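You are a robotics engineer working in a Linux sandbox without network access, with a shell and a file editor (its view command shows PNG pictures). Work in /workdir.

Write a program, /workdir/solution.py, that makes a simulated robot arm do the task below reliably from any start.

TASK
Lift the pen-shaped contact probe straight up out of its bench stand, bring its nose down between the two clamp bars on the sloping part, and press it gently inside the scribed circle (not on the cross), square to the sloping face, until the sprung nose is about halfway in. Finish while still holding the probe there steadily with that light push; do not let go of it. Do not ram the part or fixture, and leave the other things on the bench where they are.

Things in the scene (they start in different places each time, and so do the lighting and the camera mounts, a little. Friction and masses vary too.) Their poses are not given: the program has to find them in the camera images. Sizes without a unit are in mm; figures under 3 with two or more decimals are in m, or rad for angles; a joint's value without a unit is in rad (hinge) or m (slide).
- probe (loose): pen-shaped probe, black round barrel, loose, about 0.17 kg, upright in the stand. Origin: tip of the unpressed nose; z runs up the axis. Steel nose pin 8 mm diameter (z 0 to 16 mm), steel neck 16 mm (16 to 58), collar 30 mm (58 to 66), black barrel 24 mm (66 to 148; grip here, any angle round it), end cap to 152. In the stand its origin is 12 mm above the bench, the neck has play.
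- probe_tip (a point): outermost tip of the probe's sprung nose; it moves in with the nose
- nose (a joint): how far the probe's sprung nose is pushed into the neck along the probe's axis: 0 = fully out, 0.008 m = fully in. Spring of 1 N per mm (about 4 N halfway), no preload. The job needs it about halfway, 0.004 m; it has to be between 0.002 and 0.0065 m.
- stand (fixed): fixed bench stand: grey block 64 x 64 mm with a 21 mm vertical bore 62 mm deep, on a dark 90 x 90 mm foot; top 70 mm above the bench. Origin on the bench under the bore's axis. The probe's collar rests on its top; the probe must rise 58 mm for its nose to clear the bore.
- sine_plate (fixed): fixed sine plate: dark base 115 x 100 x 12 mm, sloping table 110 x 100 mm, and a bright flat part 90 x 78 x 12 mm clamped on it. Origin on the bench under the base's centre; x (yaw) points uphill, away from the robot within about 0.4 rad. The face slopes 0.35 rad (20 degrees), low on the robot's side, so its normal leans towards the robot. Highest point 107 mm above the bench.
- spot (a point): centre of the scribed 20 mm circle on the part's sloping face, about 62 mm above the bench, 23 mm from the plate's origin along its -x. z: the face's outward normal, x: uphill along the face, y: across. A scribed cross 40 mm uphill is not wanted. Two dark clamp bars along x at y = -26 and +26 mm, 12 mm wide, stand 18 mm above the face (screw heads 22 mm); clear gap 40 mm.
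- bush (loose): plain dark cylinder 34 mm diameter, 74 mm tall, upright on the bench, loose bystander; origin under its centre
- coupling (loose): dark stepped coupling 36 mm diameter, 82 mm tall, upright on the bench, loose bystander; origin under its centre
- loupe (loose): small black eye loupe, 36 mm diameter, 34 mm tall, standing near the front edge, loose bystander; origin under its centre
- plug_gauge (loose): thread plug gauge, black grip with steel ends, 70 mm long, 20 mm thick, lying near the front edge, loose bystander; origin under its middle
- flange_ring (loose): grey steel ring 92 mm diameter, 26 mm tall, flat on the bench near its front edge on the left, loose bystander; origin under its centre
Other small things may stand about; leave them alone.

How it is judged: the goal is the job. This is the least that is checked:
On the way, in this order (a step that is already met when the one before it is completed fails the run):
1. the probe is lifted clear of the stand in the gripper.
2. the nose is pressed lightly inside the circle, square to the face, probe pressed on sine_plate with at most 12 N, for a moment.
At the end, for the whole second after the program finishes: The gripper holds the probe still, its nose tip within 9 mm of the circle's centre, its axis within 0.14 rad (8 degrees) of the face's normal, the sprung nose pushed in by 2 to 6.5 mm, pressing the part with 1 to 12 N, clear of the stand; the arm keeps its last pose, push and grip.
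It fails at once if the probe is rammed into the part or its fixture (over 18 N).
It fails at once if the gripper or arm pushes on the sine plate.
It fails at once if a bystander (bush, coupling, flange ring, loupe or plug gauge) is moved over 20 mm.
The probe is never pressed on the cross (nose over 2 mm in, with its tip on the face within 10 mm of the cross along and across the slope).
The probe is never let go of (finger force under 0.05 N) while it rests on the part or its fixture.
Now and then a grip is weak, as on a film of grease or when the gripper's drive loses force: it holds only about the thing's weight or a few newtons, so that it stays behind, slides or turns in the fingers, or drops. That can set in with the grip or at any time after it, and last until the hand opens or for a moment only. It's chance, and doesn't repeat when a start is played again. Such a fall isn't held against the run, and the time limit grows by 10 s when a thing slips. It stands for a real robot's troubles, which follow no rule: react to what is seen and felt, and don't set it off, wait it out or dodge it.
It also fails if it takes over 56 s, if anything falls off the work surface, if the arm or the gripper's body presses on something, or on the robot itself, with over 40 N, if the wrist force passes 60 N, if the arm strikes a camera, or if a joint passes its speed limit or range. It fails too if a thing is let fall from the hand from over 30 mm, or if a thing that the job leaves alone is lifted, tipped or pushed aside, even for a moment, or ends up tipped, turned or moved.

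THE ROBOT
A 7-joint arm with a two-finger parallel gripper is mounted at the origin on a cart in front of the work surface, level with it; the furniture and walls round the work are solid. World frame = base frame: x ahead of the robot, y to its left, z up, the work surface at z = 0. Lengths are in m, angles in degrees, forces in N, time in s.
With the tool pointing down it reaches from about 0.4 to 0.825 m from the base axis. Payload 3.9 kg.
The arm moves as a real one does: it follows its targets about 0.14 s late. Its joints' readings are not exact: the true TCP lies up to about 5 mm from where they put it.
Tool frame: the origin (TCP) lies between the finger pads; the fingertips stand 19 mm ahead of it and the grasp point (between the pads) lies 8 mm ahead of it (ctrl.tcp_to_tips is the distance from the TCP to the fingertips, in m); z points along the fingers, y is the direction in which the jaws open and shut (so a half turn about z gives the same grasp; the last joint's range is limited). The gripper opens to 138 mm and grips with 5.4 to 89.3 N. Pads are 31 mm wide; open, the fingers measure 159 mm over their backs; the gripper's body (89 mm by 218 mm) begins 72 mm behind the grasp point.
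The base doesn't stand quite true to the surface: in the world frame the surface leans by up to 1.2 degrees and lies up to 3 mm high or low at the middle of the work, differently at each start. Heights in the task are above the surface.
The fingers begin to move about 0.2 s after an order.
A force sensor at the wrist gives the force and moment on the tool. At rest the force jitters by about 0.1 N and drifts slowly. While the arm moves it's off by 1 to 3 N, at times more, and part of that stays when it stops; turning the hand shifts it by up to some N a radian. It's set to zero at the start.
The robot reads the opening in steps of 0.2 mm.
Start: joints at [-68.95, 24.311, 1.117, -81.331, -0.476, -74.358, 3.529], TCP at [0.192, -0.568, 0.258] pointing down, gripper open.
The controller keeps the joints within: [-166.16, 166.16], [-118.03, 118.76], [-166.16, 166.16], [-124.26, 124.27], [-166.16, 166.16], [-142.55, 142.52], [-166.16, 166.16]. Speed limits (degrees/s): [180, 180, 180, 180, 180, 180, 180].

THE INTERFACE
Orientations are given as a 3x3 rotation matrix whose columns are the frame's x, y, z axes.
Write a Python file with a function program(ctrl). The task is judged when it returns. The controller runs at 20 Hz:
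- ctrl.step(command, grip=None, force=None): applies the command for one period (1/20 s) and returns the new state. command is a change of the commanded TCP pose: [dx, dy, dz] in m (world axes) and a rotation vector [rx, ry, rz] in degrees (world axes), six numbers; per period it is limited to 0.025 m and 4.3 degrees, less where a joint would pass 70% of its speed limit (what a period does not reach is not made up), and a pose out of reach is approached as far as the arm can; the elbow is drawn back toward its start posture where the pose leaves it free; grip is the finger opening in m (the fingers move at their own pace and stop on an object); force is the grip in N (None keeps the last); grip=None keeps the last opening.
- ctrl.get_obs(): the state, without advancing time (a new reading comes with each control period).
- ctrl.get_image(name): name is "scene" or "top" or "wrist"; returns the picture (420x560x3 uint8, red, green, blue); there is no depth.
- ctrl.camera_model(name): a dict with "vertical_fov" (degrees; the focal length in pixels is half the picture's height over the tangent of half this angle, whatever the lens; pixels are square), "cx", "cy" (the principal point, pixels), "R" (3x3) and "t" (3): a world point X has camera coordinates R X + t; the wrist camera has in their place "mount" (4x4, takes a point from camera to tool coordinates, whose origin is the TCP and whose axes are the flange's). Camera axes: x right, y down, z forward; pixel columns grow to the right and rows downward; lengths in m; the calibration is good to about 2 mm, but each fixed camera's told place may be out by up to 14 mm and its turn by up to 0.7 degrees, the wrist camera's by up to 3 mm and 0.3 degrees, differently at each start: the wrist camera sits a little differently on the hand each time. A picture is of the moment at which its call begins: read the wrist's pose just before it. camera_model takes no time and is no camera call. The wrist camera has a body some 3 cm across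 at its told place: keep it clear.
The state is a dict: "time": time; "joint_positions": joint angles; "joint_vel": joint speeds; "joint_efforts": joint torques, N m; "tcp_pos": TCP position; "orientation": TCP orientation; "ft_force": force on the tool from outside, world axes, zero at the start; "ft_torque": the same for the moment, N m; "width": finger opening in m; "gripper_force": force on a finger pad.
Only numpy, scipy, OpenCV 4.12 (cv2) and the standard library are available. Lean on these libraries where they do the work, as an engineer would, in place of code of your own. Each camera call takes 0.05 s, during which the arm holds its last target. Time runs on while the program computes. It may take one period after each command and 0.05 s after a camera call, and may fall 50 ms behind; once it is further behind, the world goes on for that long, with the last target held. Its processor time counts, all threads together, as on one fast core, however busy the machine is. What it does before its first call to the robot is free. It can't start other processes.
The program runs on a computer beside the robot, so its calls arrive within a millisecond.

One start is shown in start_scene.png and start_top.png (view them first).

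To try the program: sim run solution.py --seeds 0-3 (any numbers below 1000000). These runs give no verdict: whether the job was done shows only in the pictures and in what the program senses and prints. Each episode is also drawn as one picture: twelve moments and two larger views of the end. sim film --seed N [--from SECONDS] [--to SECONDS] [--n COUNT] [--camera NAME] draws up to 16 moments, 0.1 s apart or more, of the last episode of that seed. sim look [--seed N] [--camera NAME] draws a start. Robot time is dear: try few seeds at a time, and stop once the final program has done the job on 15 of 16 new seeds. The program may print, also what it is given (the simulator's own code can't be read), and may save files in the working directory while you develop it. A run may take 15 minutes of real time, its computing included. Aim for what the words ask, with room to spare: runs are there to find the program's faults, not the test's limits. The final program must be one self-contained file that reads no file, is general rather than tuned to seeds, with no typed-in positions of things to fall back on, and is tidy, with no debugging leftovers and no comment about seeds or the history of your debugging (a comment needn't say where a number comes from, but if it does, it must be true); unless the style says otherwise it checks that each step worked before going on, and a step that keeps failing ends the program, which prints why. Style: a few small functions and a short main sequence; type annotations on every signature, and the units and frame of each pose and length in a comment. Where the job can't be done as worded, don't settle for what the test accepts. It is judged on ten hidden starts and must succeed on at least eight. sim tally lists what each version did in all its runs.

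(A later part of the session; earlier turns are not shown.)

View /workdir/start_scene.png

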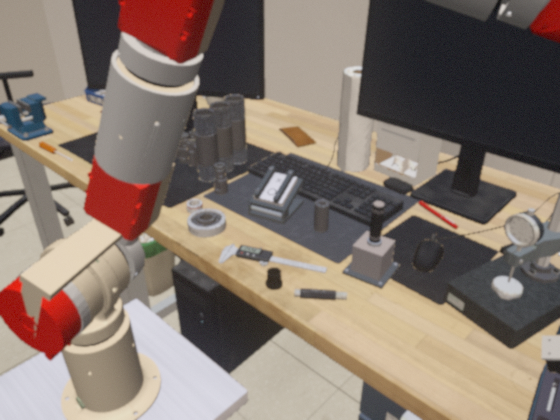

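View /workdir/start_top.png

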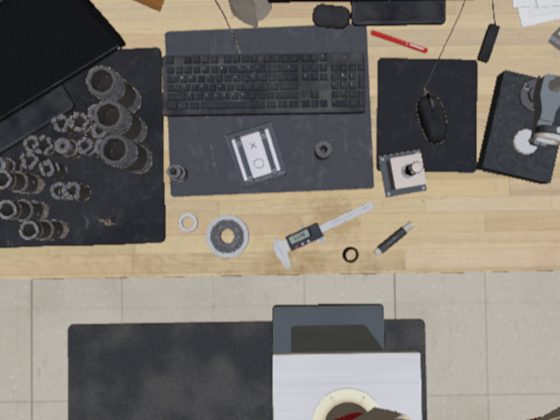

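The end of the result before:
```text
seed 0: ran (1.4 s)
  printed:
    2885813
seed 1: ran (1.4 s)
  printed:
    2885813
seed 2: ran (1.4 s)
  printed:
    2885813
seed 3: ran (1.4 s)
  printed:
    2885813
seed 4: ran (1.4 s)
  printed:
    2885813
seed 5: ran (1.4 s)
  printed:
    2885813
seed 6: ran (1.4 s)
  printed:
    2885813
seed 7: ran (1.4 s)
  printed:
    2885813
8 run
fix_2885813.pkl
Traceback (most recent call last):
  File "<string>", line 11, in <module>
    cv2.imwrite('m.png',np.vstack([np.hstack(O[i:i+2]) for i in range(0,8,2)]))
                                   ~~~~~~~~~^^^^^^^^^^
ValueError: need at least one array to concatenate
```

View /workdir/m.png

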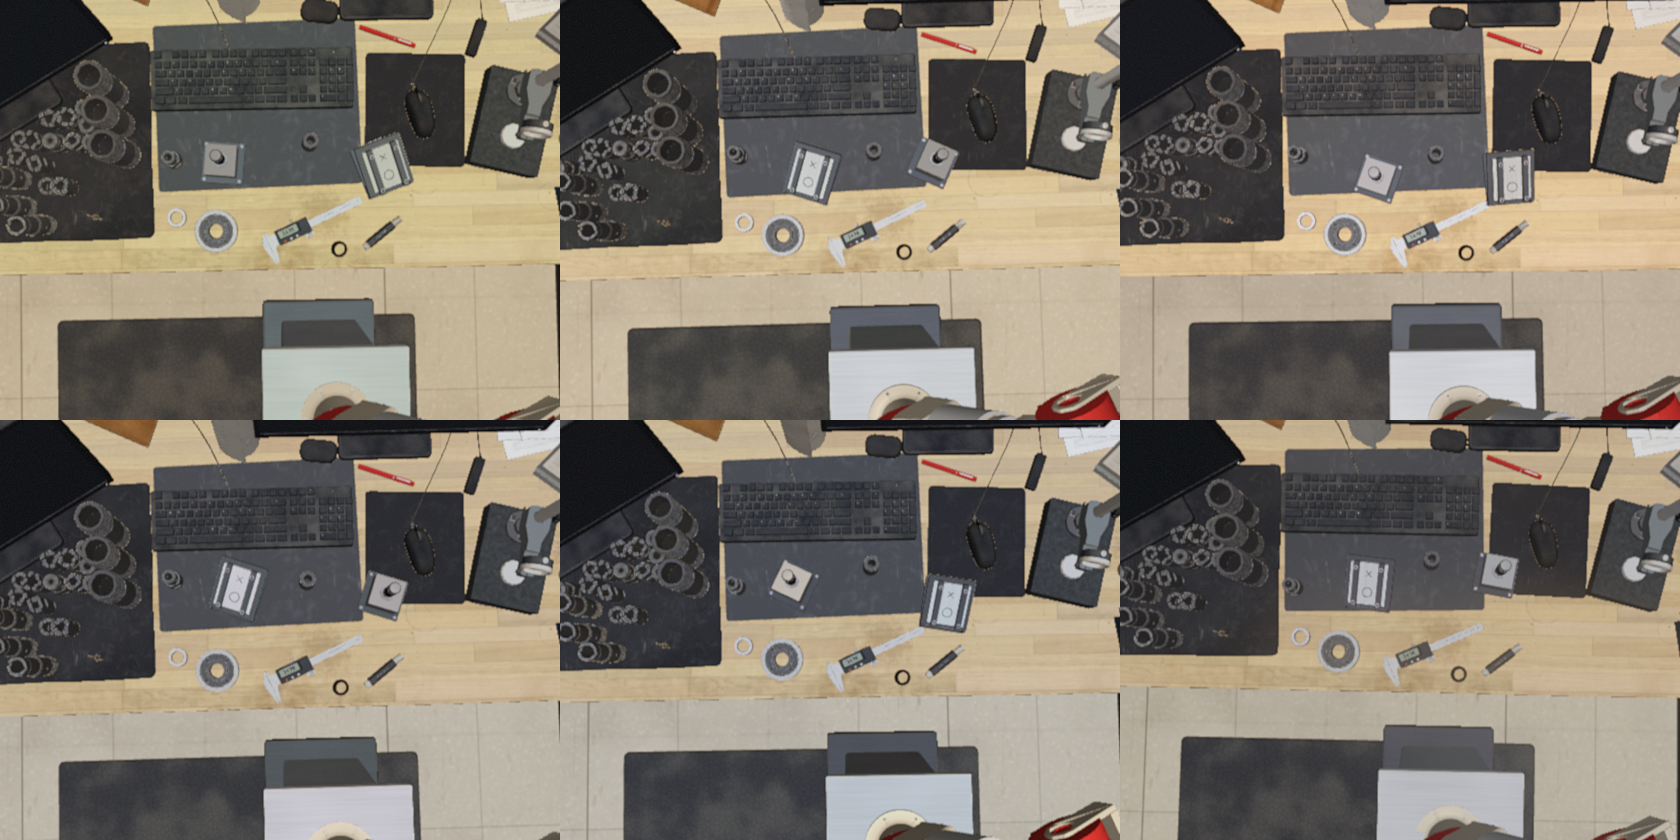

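```bash
cd /workdir; python3 -c "
import cv2,numpy as np,pickle,glob
O=[]
im7,m=pickle.load(open('d/fix_2885813.pkl','rb'))['top'];print(m)
for im in [cv2.imread('start_top.png')]+[cv2.imread(f'pics/look_{i}.png') for i in range(1,7)]+[im7[...,::-1]]:
    F=210/np.tan(np.radians(m['vertical_fov']/2));K=np.array([[F,0,m['cx']],[0,F,m['cy']],[0,0,1]])
    s=.00075
    A=np.array([[0,-s,.7],[-s,0,.36],[0,0,.07]])
    H=K@(m['R']@A+np.outer(m['t'],[0,0,1]))
    O.append(cv2.warpPerspective(im,H,(800,320),flags=cv2.WARP_INVERSE_MAP|cv2.INTER_CUBIC))
cv2.imwrite('m.png',np.vstack([np.hstack(O[i:i+2]) for i in range(0,8,2)]))"
```

View /workdir/m.png

```text
{'vertical_fov': 36.68170070073851, 'cx': 288.5813920632551, 'cy': 202.93536454948404, 'R': array([[-0.01132801, -0.9998572 ,  0.01254018],
       [-0.99888119,  0.01073933, -0.04605474],
       [ 0.04591349, -0.01304786, -0.9988602 ]]), 't': array([0.08530623, 0.46811908, 1.35268626])}
```

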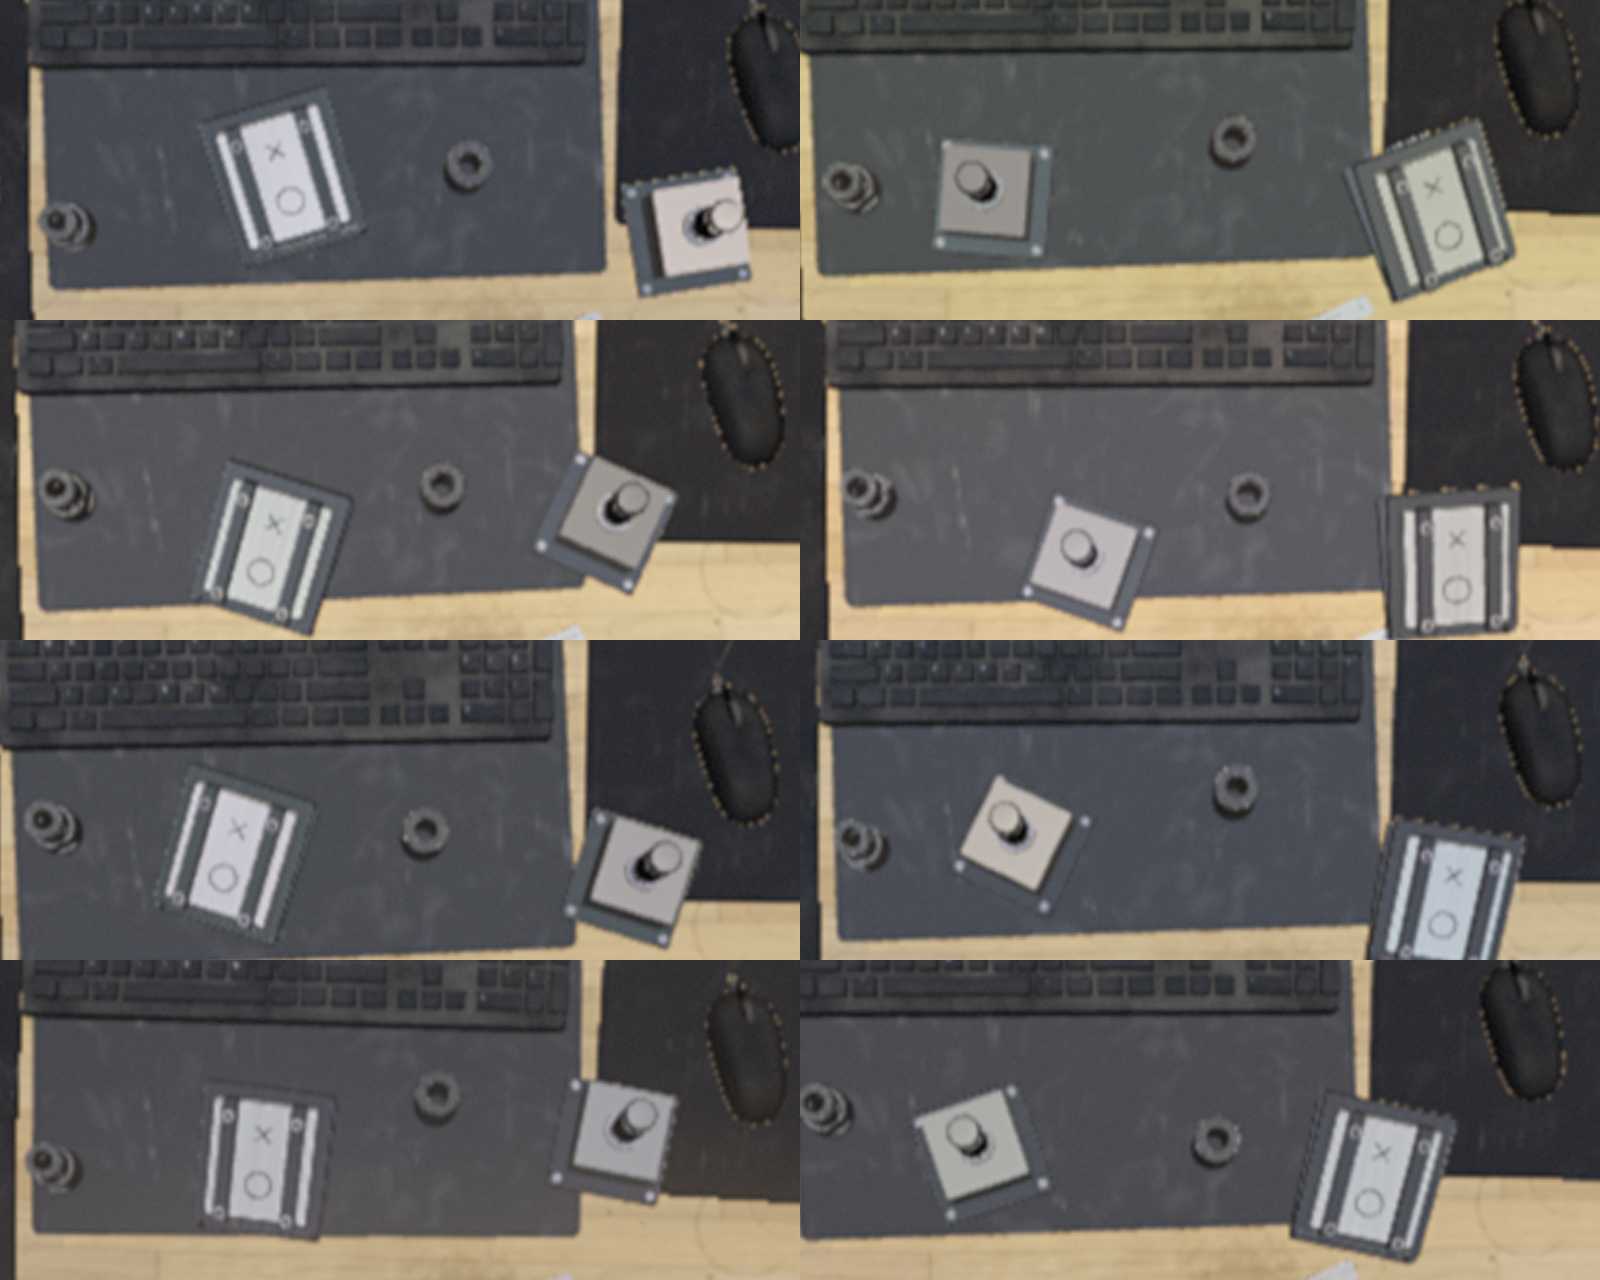

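```bash
cd /workdir; cat > lib.py <<'E'
import numpy as np, cv2
from scipy.spatial.transform import Rotation as Rot
def Kof(m):
    F=210/np.tan(np.radians(m['vertical_fov']/2));return np.array([[F,0,m['cx']],[0,F,m['cy']],[0,0,1]])
def coarse(im,m):
    s=.0025;x0,y0=.33,-.5
    A=np.array([[s,0,x0],[0,s,y0],[0,0,.07]])
    H=Kof(m)@(m['R']@A+np.outer(m['t'],[0,0,1]))
    g=cv2.warpPerspective(cv2.cvtColor(im,cv2.COLOR_RGB2GRAY).astype('f4'),H,(200,400),flags=cv2.WARP_INVERSE_MAP|cv2.INTER_LINEAR)
    def plate(x,y): return (abs(x)<.042)&(abs(y)<.039)&(abs(abs(y)-.026)>.006), (abs(x)<.05)&(abs(y)<.048)
    def stand(x,y): q=np.maximum(abs(x),abs(y)); return (q<.032)&(np.hypot(x,y)>.009),(q<.041)
    out=[]
    for fn,yaws in ((plate,np.arange(-.7,.71,.1)),(stand,np.arange(0,np.pi/2,.13))):
        u,v=np.meshgrid(*2*[np.arange(-26,27)*s]);best=[];M=0
        for a in yaws:
            t,k=fn(u*np.cos(a)+v*np.sin(a),-u*np.sin(a)+v*np.cos(a))
            r=cv2.matchTemplate(g,cv2.GaussianBlur(t.astype('f4'),(0,0),.7),cv2.TM_CCOEFF_NORMED,mask=k.astype('f4'))
            r=np.nan_to_num(r,posinf=0,neginf=0);M=np.maximum(M,r)
            _,sc,_,l=cv2.minMaxLoc(r);best.append((sc,x0+(l[0]+26)*s,y0+(l[1]+26)*s,a,l))
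        b=max(best);cv2.circle(M,b[4],20,0,-1);out.append(np.array([*b[:4],M.max()]))
    return out
class Arm:
    def __init__(s,c):
        s.c=c;s.o=c.get_obs();s.p=s.o['tcp_pos'].copy();s.R=s.o['orientation'].copy();s.log=[]
    def to(s,p,R,**k):
        s.o=s.c.step(np.r_[p-s.p,Rot.from_matrix(R@s.R.T).as_rotvec(degrees=True)],**k);s.p=np.array(p);s.R=R;s.log.append((s.p,s.R,s.o))
    def wait(s,n,**k):
        for _ in range(n): s.to(s.p,s.R,**k)
    def move(s,p,R,v=.25,w=50,**k):
        p0,R0=s.p,s.R;rv=Rot.from_matrix(R@R0.T).as_rotvec();p=np.array(p)
        n=int(max(np.linalg.norm(p-p0)/v,np.degrees(np.linalg.norm(rv))/w,.3)*1.57*20)
        for i in range(1,n+1):
            f=.5-.5*np.cos(np.pi*i/n);s.to(p0+f*(p-p0),Rot.from_rotvec(f*rv).as_matrix()@R0,**k)
def down(yaw,tilt=0): return Rot.from_euler('ZY',[yaw,-tilt]).as_matrix()@np.diag([1.,-1,-1])
E
python3 -c "
from lib import *
import pickle,time
np.set_printoptions(precision=3,suppress=True)
im7,m=pickle.load(open('d/fix_2885813.pkl','rb'))['top']
for im in [cv2.imread('start_top.png')]+[cv2.imread(f'pics/look_{i}.png') for i in range(1,7)]+[im7[...,::-1]]:
    t=time.process_time();print(coarse(im[...,::-1].copy(),m),time.process_time()-t)"
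```

```text
[array([0.943, 0.568, 0.147, 0.3  , 0.616]), array([ 0.816,  0.53 , -0.165,  0.13 ,  0.557])] 0.5534080610000003
[array([ 0.878,  0.542, -0.12 ,  0.3  ,  0.614]), array([0.845, 0.557, 0.223, 1.43 , 0.552])] 0.504000274
[array([ 0.951,  0.528,  0.16 , -0.3  ,  0.612]), array([ 0.777,  0.555, -0.102,  1.04 ,  0.549])] 0.521656578
[array([ 0.85 ,  0.515, -0.133, -0.   ,  0.607]), array([0.884, 0.522, 0.147, 1.3  , 0.552])] 0.545270865
[array([ 0.942,  0.54 ,  0.188, -0.3  ,  0.605]), array([ 0.84 ,  0.528, -0.122,  1.17 ,  0.557])] 0.5281877699999997
[array([ 0.883,  0.503, -0.125, -0.2  ,  0.603]), array([0.923, 0.555, 0.198, 1.17 , 0.544])] 0.5095208730000005
[array([ 0.935,  0.55 ,  0.165, -0.1  ,  0.597]), array([ 0.893,  0.573, -0.107,  1.43 ,  0.558])] 0.5346926659999998
[array([ 0.888,  0.538, -0.073, -0.3  ,  0.618]), array([0.892, 0.562, 0.23 , 0.39 , 0.559])] 0.5530761669999995
```

```bash
cd /workdir; cat > e2.py <<'E'
exec(open('/workdir/lib.py').read())
import pickle
def program(c):
    a=Arm(c);S=[]
    a.wait(2)
    P,T=coarse(c.get_image('top'),c.camera_model('top'));print(P,T)
    def snap(n):
        a.wait(8);o=c.get_obs();S.append((n,o,c.get_image('wrist'),c.camera_model('wrist')));print(n,o['time'],(o['tcp_pos']-a.p).round(4),o['ft_force'].round(2),o['width'],o['gripper_force'],o['joint_positions'].round())
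    Rp=down(P[3],.35);n=-Rp[:,2];spot=np.array([P[1]-.021*np.cos(P[3]),P[2]-.021*np.sin(P[3]),.062])
    a.move([.45,-.25,.30],down(0),v=.4)
    a.move(spot+n*.2,Rp);snap('plate_far')
    a.move(spot+n*.10,Rp);snap('plate_near')
    a.move(spot+n*.2,Rp)
    Rs=down(0)
    a.move([T[1],T[2],.26],Rs);snap('stand_far')
    a.move([T[1],T[2],.20],Rs);snap('stand_near')
    a.move([T[1],T[2],.135],Rs);snap('stand_at')
    a.move([T[1],T[2],.26],Rs,grip=.024);a.wait(10);snap('fingers')
    pickle.dump((S,a.log,P,T),open(f'/workdir/d/e2_{int(T[1]*1e4)}.pkl','wb'))
E
sim run e2.py --seeds 0-1; cat > mont.py <<'E'
import sys,pickle,cv2,numpy as np
I=[s[2][...,::-1] for f in sys.argv[1:] for s in pickle.load(open(f,'rb'))[0]]
while len(I)%3: I.append(I[0]*0)
cv2.imwrite('m.png',np.vstack([np.hstack(I[i:i+3]) for i in range(0,len(I),3)]))
E
python3 mont.py d/e2*
```

View /workdir/m.png

```text
seed 0: ran (14.71 s, 0.21 s of it while the program computed)
  peaks (forces smoothed over 0.04 s; joint_speed as a share of its limit): {'wrist_N': 4.14, 'joint_speed': 0.4}
  printed:
    [ 0.91116202  0.57        0.1825     -0.4         0.60779589] [ 0.79171109  0.58       -0.0675      0.26        0.56759727]
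    plate_far 5.9083 [-0.0059 -0.0057  0.0091] [-5.54 -1.97 -4.08] 0.137596 0.0 [  24.    8.   17. -109.  -26.  -56.   76.]
    plate_near 6.9583 [-0.0051 -0.0027  0.0101] [-6.03 -2.43 -3.8 ] 0.137596 0.0 [  29.   16.    7. -113.  -30.  -43.   80.]
    stand_far 9.8583 [-0.0056 -0.001   0.0091] [-9.14 -4.88 -1.63] 0.137596 0.0 [ -3.  21.  -1. -84.   0. -73.  -4.]
    stand_near 10.7583 [-0.0048 -0.004   0.0096] [-8.68 -4.22 -1.35] 0.137596 0.0 [ -3.  24.  -1. -90.   0. -66.  -4.]
    stand_at 11.6583 [-0.0056 -0.0047  0.0093] [-8.54 -4.15 -1.5 ] 0.137596 0.0 [ -3.  27.  -1. -95.   0. -57.  -4.]
    fingers 13.3583 [-0.0075 -0.0047  0.0089] [-8.79 -4.14 -1.65] 0.023944 0.0 [ -4.  21.  -0. -84.  -0. -74.  -3.]
seed 1: ran (13.18 s, 0.23 s of it while the program computed)
  peaks (forces smoothed over 0.04 s; joint_speed as a share of its limit): {'wrist_N': 3.47, 'joint_speed': 0.32}
  printed:
    [ 0.88592696  0.5275     -0.09        0.3         0.60963285] [0.8582502  0.5475     0.2525     1.43       0.55285043]
    plate_far 3.8333 [ 0.0002 -0.0046  0.0043] [-0.36  7.52  1.2 ] 0.137596 0.0 [ -28.   -1.    9. -116.   16.  -50.  -46.]
    plate_near 4.8833 [-0.0012 -0.0051  0.004 ] [-0.28  7.19  1.63] 0.137596 0.0 [ -22.    9.    6. -120.   18.  -35.  -47.]
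    stand_far 8.3333 [-0.0003 -0.0044  0.0039] [2.16 6.42 0.21] 0.137596 0.0 [ 19.  23.  12. -83.  -6. -75.  32.]
    stand_near 9.2333 [ 0.0003 -0.0038  0.0046] [2.27 6.47 0.33] 0.137596 0.0 [ 22.  25.   9. -88.  -5. -67.  31.]
    stand_at 10.1333 [-0.0005 -0.0042  0.0039] [2.02 6.32 0.16] 0.137596 0.0 [ 24.  29.   6. -92.  -4. -59.  31.]
    fingers 11.8333 [-0.0009 -0.0044  0.004 ] [ 2.15  6.27 -0.02] 0.023944 0.0 [ 25.  24.   4. -82.  -2. -75.  29.]
seed 0 drawn, picture: /workdir/pics/film_11_0.png
seed 1 drawn, picture: /workdir/pics/film_11_1.png
2 run
```

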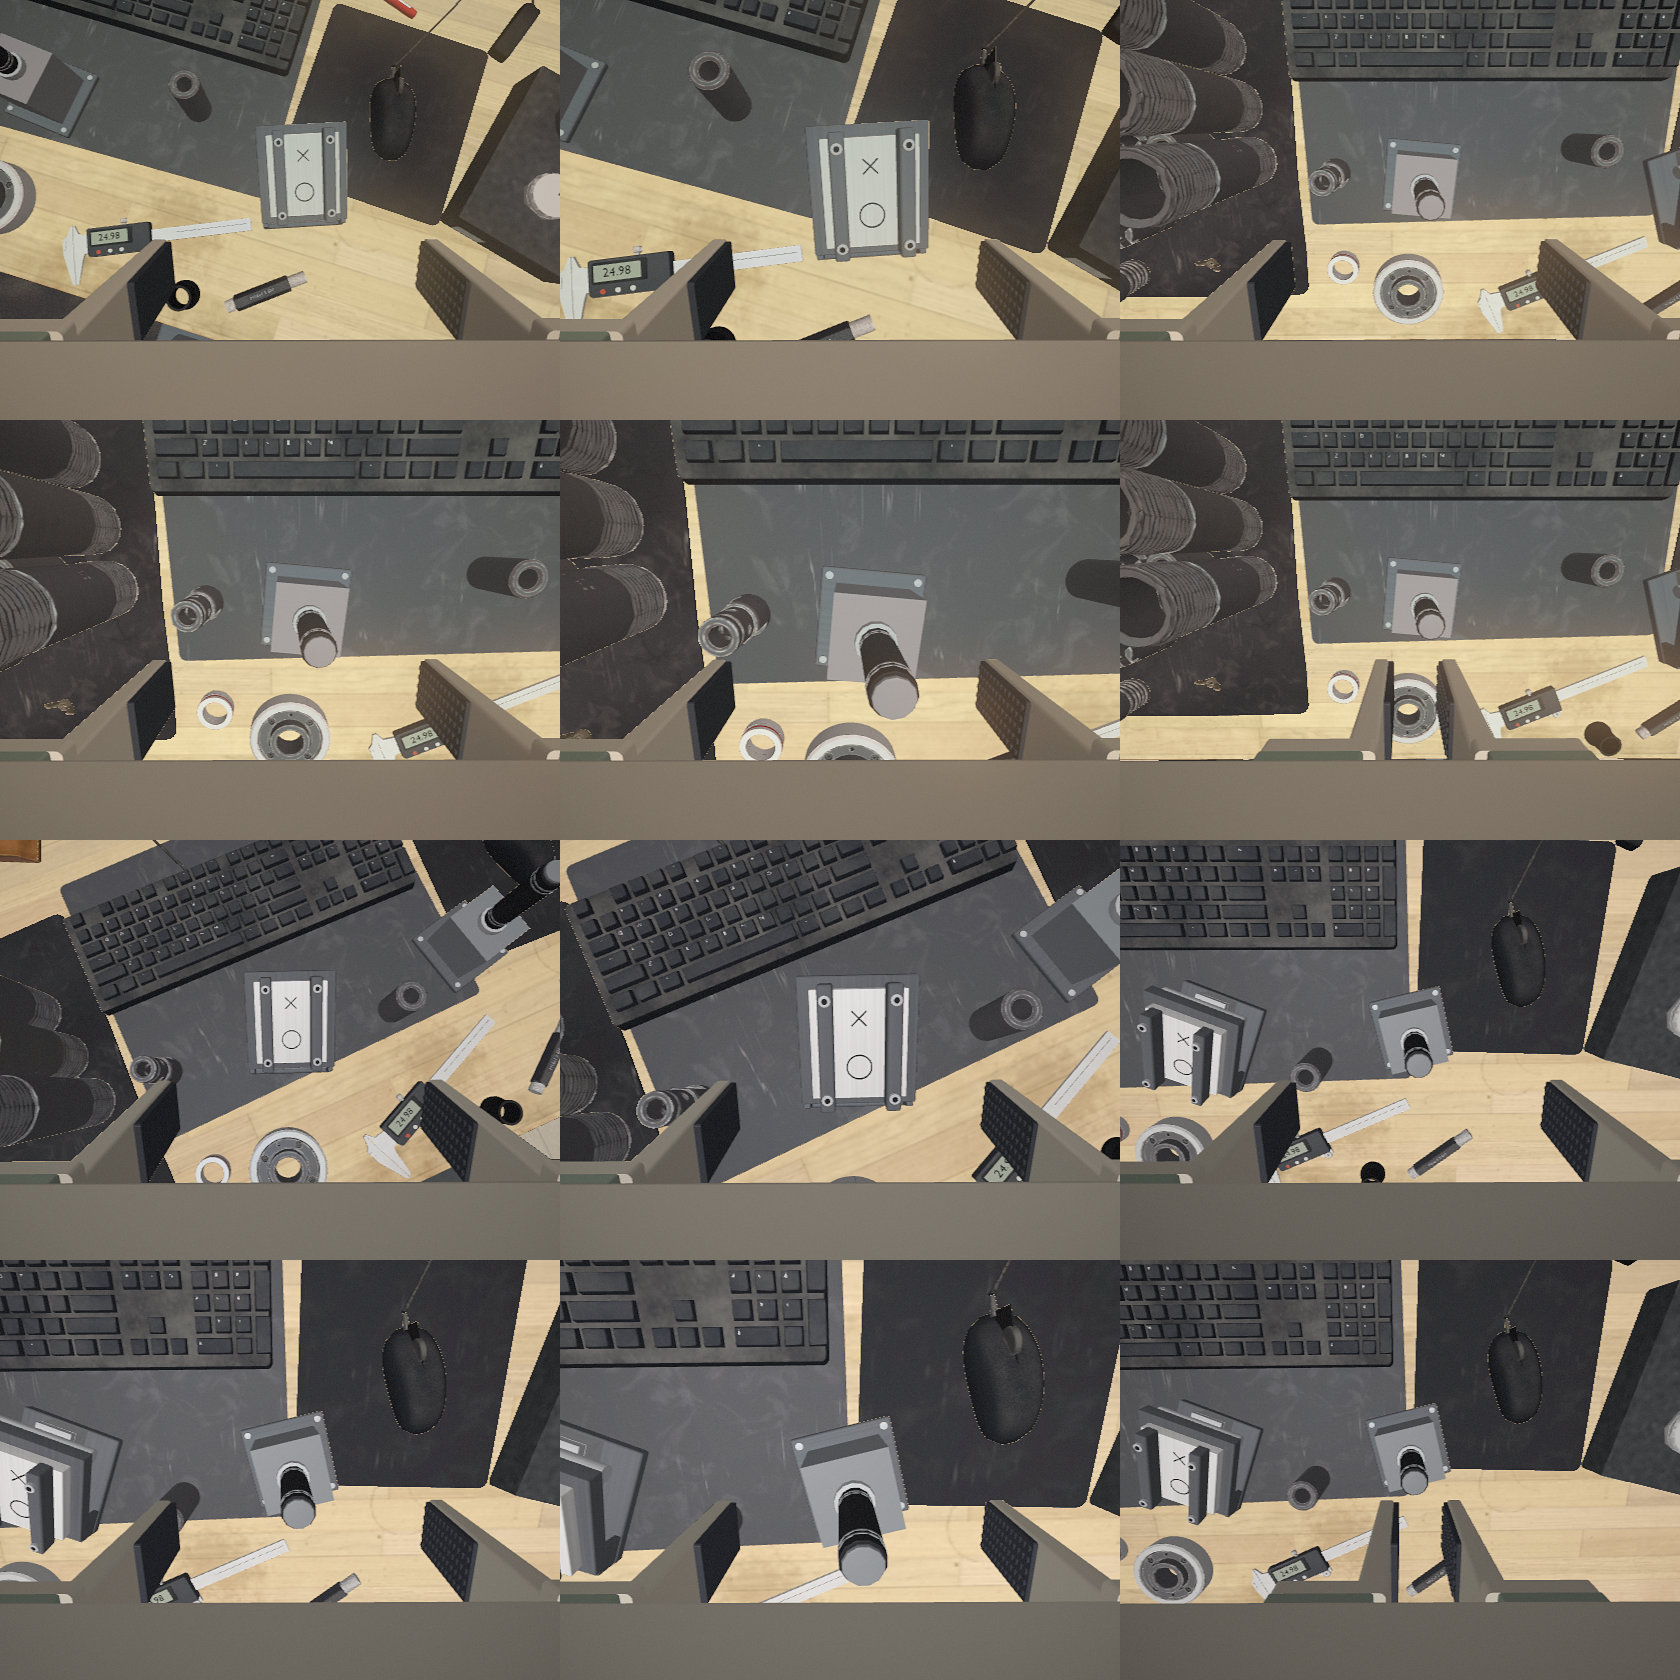

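```bash
cd /workdir; cat > t.py <<'E'
from lib import *
import pickle,glob
np.set_printoptions(precision=1,suppress=True,linewidth=200)
O=[]
for f in sorted(glob.glob('d/e2*')):
    S,L,P,T=pickle.load(open(f,'rb'))
    O.append(np.hstack([cv2.resize(S[4][2][130:330,220:380,::-1],None,fx=4,fy=4,interpolation=cv2.INTER_CUBIC),cv2.resize(S[1][2][110:310,220:380,::-1],None,fx=4,fy=4,interpolation=cv2.INTER_CUBIC)]))
    print(S[0][3]['mount'][:3,3]*1e3)
for p,R,o in L[:4]+L[-95:]:
    print(round(o['time'],2),p*1e3,(o['tcp_pos']-p)*1e3,Rot.from_matrix(o['orientation']@R.T).as_rotvec(degrees=True),o['ft_force'],o['ft_torque']*100,round(o['width'],4))
cv2.imwrite('m.png',np.vstack(O))
E
python3 t.py; python3 -c "import matplotlib"
```

View /workdir/m.png

```text
[  80.4   -7.6 -159.7]
[  80.4   -7.6 -159.7]
0.05 [ 197.8 -563.7  248.6] [-0.  -0.2 -0. ] [-0. -0. -0.] [ 0.5 -0.5  0.2] [-4.5 -2.   0.5] 0.1376
0.1 [ 197.8 -563.7  248.6] [ 0.2  0.1 -1.2] [ 0.1 -0.   0. ] [ 0.4 -0.  -3.6] [ 0.8 -3.4 -0.5] 0.1376
0.41 [ 198.2 -563.3  248.7] [-0.1 -0.5 -0.8] [ 0.  -0.  -0.1] [-0.2 -0.3 -2.1] [-2.4 -2.1 -1.4] 0.1376
0.46 [ 199.1 -562.1  248.9] [-1.  -2.1 -0.2] [-0.1 -0.  -0.4] [ 0.2 -0.8  0.1] [-7.1 -1.7 -1.1] 0.1376
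8.51 [531.8  81.  254.7] [-17.4  26.8   9.3] [-0.8 -3.  -2.6] [-7.5 -0.9 -3.3] [ 4.6 51.8 -1.2] 0.1376
8.56 [535.7  68.9 255.2] [-17.5  27.2   9.4] [-0.9 -3.1 -2.6] [-7.1 -3.3 -3.2] [ 2.  49.5  0.7] 0.1376
8.61 [539.6  56.8 255.6] [-17.5  27.3   9.5] [-0.9 -3.1 -2.6] [-7.3 -3.9 -4.2] [-1.3 47.8  1.7] 0.1376
8.66 [543.5  44.9 256. ] [-17.4  27.3   9.5] [-0.9 -3.1 -2.6] [-7.2 -4.7 -4.1] [-3.9 49.   2.4] 0.1376
8.71 [547.3  33.2 256.4] [-17.3  27.    9.6] [-0.9 -3.1 -2.6] [-7.4 -4.2 -1.8] [-3.3 46.6  4.3] 0.1376
8.76 [551.   21.8 256.8] [-17.   26.5   9.6] [-0.9 -3.1 -2.5] [-5.9 -2.7 -2.6] [-5.4 43.1  1.7] 0.1376
8.81 [554.6  10.8 257.2] [-16.7  25.8   9.6] [-0.9 -3.  -2.4] [-7.2 -3.1 -3.4] [-6.3 43.8  3.4] 0.1376
8.86 [558.    0.3 257.6] [-16.4  24.8   9.7] [-0.8 -3.  -2.3] [-8.5 -3.5 -3.9] [-8.7 39.3  4.2] 0.1376
8.91 [561.3  -9.8 257.9] [-16.   23.7   9.7] [-0.8 -2.9 -2.2] [-8.  -4.4 -2.2] [-8.7 39.9  5. ] 0.1376
8.96 [564.3 -19.2 258.3] [-15.5  22.3   9.8] [-0.8 -2.8 -2.1] [-8.3 -4.8 -2.4] [-10.   38.    4.1] 0.1376
9.01 [567.1 -27.9 258.6] [-15.   20.6   9.8] [-0.8 -2.7 -2. ] [-7.7 -3.7 -1.4] [-9.6 36.4  5. ] 0.1376
9.06 [569.7 -35.9 258.9] [-14.5  18.4   9.9] [-0.7 -2.6 -1.9] [-9.  -4.4 -1.8] [-10.8  35.3   5.2] 0.1376
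9.11 [572.1 -43.1 259.1] [-14.   15.8  10. ] [-0.7 -2.5 -1.8] [-8.8 -4.2 -2.1] [-13.4  33.8   5.7] 0.1376
9.16 [574.1 -49.4 259.4] [-13.5  12.7  10.1] [-0.7 -2.4 -1.8] [-7.6 -3.9 -1.7] [-10.8  31.5   4.8] 0.1376
9.21 [575.9 -54.9 259.6] [-13.    9.2  10.2] [-0.7 -2.2 -1.7] [-9.1 -5.3 -2.8] [-14.1  31.5   5.2] 0.1376
9.26 [577.4 -59.4 259.7] [-12.5   5.4  10.3] [-0.7 -2.1 -1.7] [-7.9 -4.3 -1.6] [-12.8  30.5   5.7] 0.1376
9.31 [578.5 -62.9 259.8] [-12.    1.   10.4] [-0.6 -1.9 -1.7] [-8.3 -4.8 -2.3] [-13.1  30.8   4.8] 0.1376
9.36 [579.3 -65.5 259.9] [-11.5  -3.9  10.4] [-0.7 -1.7 -1.7] [-7.9 -5.6 -1.7] [-31.4  27.4   4. ] 0.1376
9.41 [579.8 -67.  260. ] [-11.1  -7.2  10.6] [-0.7 -1.5 -1.6] [-9.4 -5.5 -0.8] [-24.3  36.1   5.7] 0.1376
9.46 [580.  -67.5 260. ] [-9.8 -8.5 10.6] [-0.6 -1.3 -1.4] [-8.4 -5.5 -1.3] [-23.1  28.6   6.9] 0.1376
9.51 [580.  -67.5 260. ] [-8.3 -7.9 10.2] [-0.4 -1.2 -1. ] [-8.6 -5.1 -1.8] [-24.4  28.7   7.6] 0.1376
9.56 [580.  -67.5 260. ] [-7.2 -6.3  9.8] [-0.3 -1.1 -0.7] [-7.9 -4.3 -2. ] [-14.6  27.7   6.2] 0.1376
9.61 [580.  -67.5 260. ] [-6.7 -4.9  9.7] [-0.3 -1.  -0.4] [-8.  -4.6 -1.1] [-14.7  28.6   6.9] 0.1376
9.66 [580.  -67.5 260. ] [-6.2 -3.4  9.6] [-0.3 -1.  -0.3] [-8.3 -4.9 -1.4] [-15.   29.1   5.5] 0.1376
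9.71 [580.  -67.5 260. ] [-5.9 -1.7  9.4] [-0.2 -1.  -0.1] [-8.7 -4.5 -2. ] [-15.4  28.9   8. ] 0.1376
9.76 [580.  -67.5 260. ] [-5.6  0.2  9.3] [-0.2 -0.9  0.1] [-8.4 -3.7 -1.5] [-7.3 30.7  7.3] 0.1376
9.81 [580.  -67.5 260. ] [-5.4  0.4  9.2] [-0.2 -0.9  0.1] [-8.4 -3.7 -1.6] [-5.2 25.7  8.9] 0.1376
9.86 [580.  -67.5 260. ] [-5.6 -1.   9.1] [-0.2 -0.9  0. ] [-9.1 -4.9 -1.6] [-18.2  31.5   6.9] 0.1376
9.96 [580.  -67.5 258.2] [-5.8 -2.6 10.8] [-0.2 -0.9 -0.2] [-8.9 -4.6 -1.6] [-14.1  31.2   5.9] 0.1376
10.01 [580.  -67.5 253. ] [-5.8 -3.  15.9] [-0.2 -0.9 -0.2] [-8.7 -4.1 -1.5] [-11.1  28.4   6.9] 0.1376
10.06 [580.  -67.5 245. ] [-5.1 -3.5 23.3] [-0.2 -1.  -0.3] [-9.8 -3.4 -1.2] [-10.3  42.2   6.4] 0.1376
10.11 [580.  -67.5 235.2] [-2.  -4.2 31.3] [-0.3 -1.5 -0.3] [-7.9 -4.7  1.1] [-14.2  26.5   6.7] 0.1376
10.16 [580.  -67.5 224.8] [ 0.8 -4.4 35.8] [-0.3 -1.9 -0.3] [-6.6 -3.6 -1. ] [-15.9   8.2   6.6] 0.1376
10.21 [580.  -67.5 215. ] [ 0.3 -4.2 36.6] [-0.3 -1.8 -0.3] [-9.2 -3.3 -2. ] [-11.4  28.1   7.8] 0.1376
10.26 [580.  -67.5 207. ] [-1.4 -4.3 35. ] [-0.3 -1.4 -0.3] [-9.5 -4.  -2.4] [-14.4  27.6   6.7] 0.1376
10.31 [580.  -67.5 201.8] [-2.8 -4.2 30.7] [-0.2 -1.2 -0.4] [-9.5 -5.  -2.6] [-14.4  37.3   6.4] 0.1376
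10.36 [580.  -67.5 200. ] [-2.6 -4.1 24.1] [-0.2 -1.2 -0.3] [-8.  -4.8 -3.1] [-11.5  26.1   6.5] 0.1376
10.41 [580.  -67.5 200. ] [-2.7 -4.2 17.8] [-0.3 -1.1 -0.3] [-9.  -3.8 -2.8] [-11.9  26.5   6.3] 0.1376
10.46 [580.  -67.5 200. ] [-3.3 -4.3 13.9] [-0.3 -1.1 -0.4] [-8.6 -4.1 -3.1] [-13.1  30.7   7.2] 0.1376
10.51 [580.  -67.5 200. ] [-3.6 -4.  11.9] [-0.2 -1.  -0.4] [-8.5 -4.1 -2.1] [-11.   30.9   7.7] 0.1376
10.56 [580.  -67.5 200. ] [-3.8 -4.  11. ] [-0.2 -1.1 -0.4] [-8.6 -4.  -1.7] [-12.8  29.8   6.2] 0.1376
10.61 [580.  -67.5 200. ] [-4.1 -4.  10.5] [-0.2 -1.1 -0.4] [-8.6 -4.5 -1.7] [-13.2  27.4   8.5] 0.1376
10.66 [580.  -67.5 200. ] [-4.3 -4.  10.1] [-0.2 -1.  -0.4] [-8.2 -4.4 -1.5] [-12.7  29.9   7.6] 0.1376
10.71 [580.  -67.5 200. ] [-4.6 -3.9  9.8] [-0.2 -1.  -0.4] [-8.5 -4.2 -1.5] [-12.9  29.9   6.8] 0.1376
10.76 [580.  -67.5 200. ] [-4.8 -4.   9.6] [-0.2 -1.  -0.4] [-8.7 -4.2 -1.4] [-10.8  29.3   6.8] 0.1376
10.86 [580.  -67.5 198. ] [-5.3 -4.7 11.3] [-0.2 -1.  -0.4] [-8.7 -4.4 -1.3] [-12.9  30.2   5.7] 0.1376
10.91 [580.  -67.5 192.4] [-5.3 -4.8 16.6] [-0.3 -1.  -0.4] [-8.3 -4.1 -0.9] [-10.8  31.    6.8] 0.1376
10.96 [580.  -67.5 183.8] [-5.  -4.9 23.7] [-0.3 -1.1 -0.5] [-8.  -4.  -0.2] [-10.8  27.7   7.3] 0.1376
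11.01 [580.  -67.5 173.1] [-4.8 -5.2 30. ] [-0.3 -1.1 -0.5] [-8.3 -4.5  0.1] [-13.2  27.9   6.4] 0.1376
11.06 [580.  -67.5 161.9] [-5.  -5.1 34.1] [-0.3 -1.1 -0.5] [-8.1 -4.  -0.2] [-12.8  29.8   5.5] 0.1376
11.11 [580.  -67.5 151.3] [-5.2 -4.9 35.5] [-0.3 -1.  -0.5] [-8.5 -4.9 -1.5] [-11.4  29.2   6.8] 0.1376
11.16 [580.  -67.5 142.6] [-5.3 -4.8 33.9] [-0.2 -1.  -0.5] [-9.3 -3.4 -2.1] [-12.5  28.8   6.4] 0.1376
11.21 [580.  -67.5 137. ] [-5.6 -4.7 29.3] [-0.2 -0.9 -0.5] [-9.  -3.1 -3. ] [-13.6  27.2   6.4] 0.1376
11.26 [580.  -67.5 135. ] [-6.  -4.6 22.3] [-0.2 -0.8 -0.5] [-9.  -4.8 -2.6] [-15.4  27.8   6.1] 0.1376
11.31 [580.  -67.5 135. ] [-6.4 -4.5 15.5] [-0.2 -0.8 -0.5] [-8.8 -4.7 -3.2] [-12.6  29.7   6. ] 0.1376
11.36 [580.  -67.5 135. ] [-6.5 -4.6 11.6] [-0.2 -0.7 -0.5] [-9.  -4.2 -3. ] [-11.5  31.6   5.5] 0.1376
11.41 [580.  -67.5 135. ] [-6.1 -4.7 10.1] [-0.2 -0.8 -0.5] [-8.4 -4.5 -2.5] [-10.8  30.3   7.9] 0.1376
11.46 [580.  -67.5 135. ] [-5.7 -4.8  9.6] [-0.2 -0.9 -0.5] [-8.1 -4.3 -1.9] [-10.5  26.7   7.6] 0.1376
11.51 [580.  -67.5 135. ] [-5.6 -4.8  9.5] [-0.2 -0.9 -0.5] [-8.5 -4.1 -2. ] [-12.7  27.9   6.1] 0.1376
11.56 [580.  -67.5 135. ] [-5.6 -4.8  9.4] [-0.2 -1.  -0.5] [-8.6 -4.2 -1.5] [-12.4  29.5   7.2] 0.1376
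11.61 [580.  -67.5 135. ] [-5.5 -4.7  9.3] [-0.2 -1.  -0.5] [-8.6 -4.1 -1.7] [-10.9  29.4   7.2] 0.1376
11.66 [580.  -67.5 135. ] [-5.6 -4.7  9.3] [-0.2 -1.  -0.5] [-8.5 -4.1 -1.5] [-12.3  29.3   7. ] 0.1376
11.76 [580.  -67.5 136.4] [-5.7 -4.7  7.9] [-0.2 -0.9 -0.5] [-8.6 -4.  -1.6] [-12.4  28.7   6.7] 0.1376
11.81 [580.  -67.5 140.4] [-5.6 -4.7  3.8] [-0.2 -1.  -0.5] [-8.5 -4.1 -1.7] [-12.3  29.5   7.2] 0.1376
11.86 [580.  -67.5 146.9] [-5.8 -4.7 -2.7] [-0.2 -0.9 -0.5] [-8.3 -4.1 -1.3] [-13.5  25.1   6.5] 0.1376
11.91 [580.  -67.5 155.7] [ -6.9  -4.6 -11.4] [-0.2 -0.7 -0.5] [-7.8 -4.3 -1.7] [-14.5  24.8   4.7] 0.1376
11.96 [580.  -67.5 166.2] [ -9.3  -4.4 -19.9] [-0.2 -0.3 -0.5] [-7.8 -4.4 -5.1] [-11.4  28.1   6.5] 0.1317
12.01 [580.  -67.5 178.2] [-12.   -4.2 -24.8] [-0.1  0.2 -0.5] [-10.3  -4.7  -3.2] [-11.3  43.8   7.8] 0.1207
12.06 [580.  -67.5 191. ] [-11.5  -4.2 -27.9] [-0.1  0.2 -0.5] [-9.1 -3.5 -2.6] [-13.2  33.1   7.4] 0.1081
12.11 [580.  -67.5 204. ] [-10.   -4.1 -30. ] [-0.1 -0.1 -0.5] [-8.1 -4.4 -2.4] [-11.8  25.3   7. ] 0.0948
12.16 [580.  -67.5 216.8] [ -8.9  -4.1 -30.7] [-0.1 -0.3 -0.5] [-8.1 -3.7 -2.9] [-9.9 25.6  7.1] 0.0813
12.21 [580.  -67.5 228.8] [ -8.4  -4.4 -30. ] [-0.1 -0.3 -0.6] [-8.2 -4.8 -1.1] [-10.1  25.3   6.2] 0.0677
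12.26 [580.  -67.5 239.3] [ -8.3  -5.  -27.9] [-0.2 -0.4 -0.6] [-8.8 -3.  -1.4] [-13.1  30.2   7.4] 0.0541
12.31 [580.  -67.5 248.1] [ -8.1  -5.2 -24.5] [-0.2 -0.4 -0.6] [-8.3 -4.5 -1. ] [-14.3  28.3   6.6] 0.0407
12.36 [580.  -67.5 254.6] [ -7.8  -5.  -19.9] [-0.2 -0.4 -0.6] [-7.9 -3.2 -1.5] [-10.3  27.3   7. ] 0.03
12.41 [580.  -67.5 258.6] [ -7.6  -5.  -14.4] [-0.2 -0.5 -0.6] [-9.3 -3.3 -0.9] [-13.1  30.    6. ] 0.0261
12.46 [580.  -67.5 260. ] [-7.5 -5.  -8.2] [-0.2 -0.5 -0.6] [-9.2 -3.6  0.1] [-11.7  28.2   8.3] 0.0248
12.51 [580.  -67.5 260. ] [-7.5 -5.  -2.6] [-0.2 -0.5 -0.6] [-8.8 -3.2 -1. ] [-12.8  28.7   5.6] 0.0243
12.56 [580.  -67.5 260. ] [-7.4 -4.9  1.1] [-0.2 -0.5 -0.5] [-8.6 -3.5 -0.8] [-12.9  28.7   6.3] 0.0241
12.61 [580.  -67.5 260. ] [-7.1 -4.7  3.3] [-0.2 -0.6 -0.5] [-8.7 -3.6 -1. ] [-10.8  27.1   7.2] 0.0241
12.66 [580.  -67.5 260. ] [-7.  -4.5  4.6] [-0.2 -0.6 -0.5] [-8.3 -4.1 -1.2] [-12.9  27.9   6.3] 0.0239
12.71 [580.  -67.5 260. ] [-6.8 -4.5  5.5] [-0.2 -0.6 -0.5] [-8.6 -4.3 -1.5] [-11.3  28.8   6.8] 0.0239
12.76 [580.  -67.5 260. ] [-6.6 -4.5  6.2] [-0.2 -0.7 -0.5] [-8.6 -4.1 -1.4] [-9.8 27.6  7.5] 0.0239
12.81 [580.  -67.5 260. ] [-6.5 -4.6  6.9] [-0.2 -0.7 -0.5] [-8.3 -3.6 -1.6] [-13.1  27.3   5.7] 0.0239
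12.86 [580.  -67.5 260. ] [-6.3 -4.6  7.3] [-0.2 -0.8 -0.5] [-8.6 -4.1 -1.8] [-12.6  28.5   5.9] 0.0239
12.91 [580.  -67.5 260. ] [-6.2 -4.7  7.7] [-0.2 -0.8 -0.5] [-8.5 -4.3 -1.8] [-11.5  29.3   7. ] 0.0239
12.96 [580.  -67.5 260. ] [-6.2 -4.7  8.1] [-0.2 -0.8 -0.5] [-8.3 -4.2 -1.4] [-13.2  28.    7.2] 0.0239
13.01 [580.  -67.5 260. ] [-6.2 -4.8  8.3] [-0.2 -0.8 -0.5] [-8.2 -4.4 -1.6] [-12.1  27.5   7.4] 0.0239
13.06 [580.  -67.5 260. ] [-6.3 -4.8  8.5] [-0.2 -0.8 -0.5] [-8.4 -4.2 -1.7] [-12.5  28.7   6.6] 0.0239
13.11 [580.  -67.5 260. ] [-6.4 -4.8  8.6] [-0.2 -0.8 -0.5] [-8.3 -4.  -1.7] [-12.6  29.6   6.3] 0.0239
13.16 [580.  -67.5 260. ] [-6.6 -4.7  8.7] [-0.2 -0.8 -0.5] [-8.4 -4.2 -1.5] [-13.4  30.1   7. ] 0.0239
13.21 [580.  -67.5 260. ] [-6.9 -4.7  8.8] [-0.2 -0.7 -0.5] [-8.4 -4.3 -1.6] [-11.   27.6   6. ] 0.0239
13.26 [580.  -67.5 260. ] [-7.1 -4.7  8.8] [-0.2 -0.7 -0.5] [-8.4 -4.2 -1.7] [-12.7  28.8   5.9] 0.0239
13.31 [580.  -67.5 260. ] [-7.3 -4.7  8.8] [-0.2 -0.7 -0.5] [-8.5 -4.3 -1.7] [-13.4  28.    6.9] 0.0239
13.36 [580.  -67.5 260. ] [-7.5 -4.7  8.9] [-0.2 -0.6 -0.5] [-8.8 -4.1 -1.6] [-11.9  31.2   7.5] 0.0239
Traceback (most recent call last):
  File "<string>", line 1, in <module>
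    import matplotlib
ModuleNotFoundError: No module named 'matplotlib'
```

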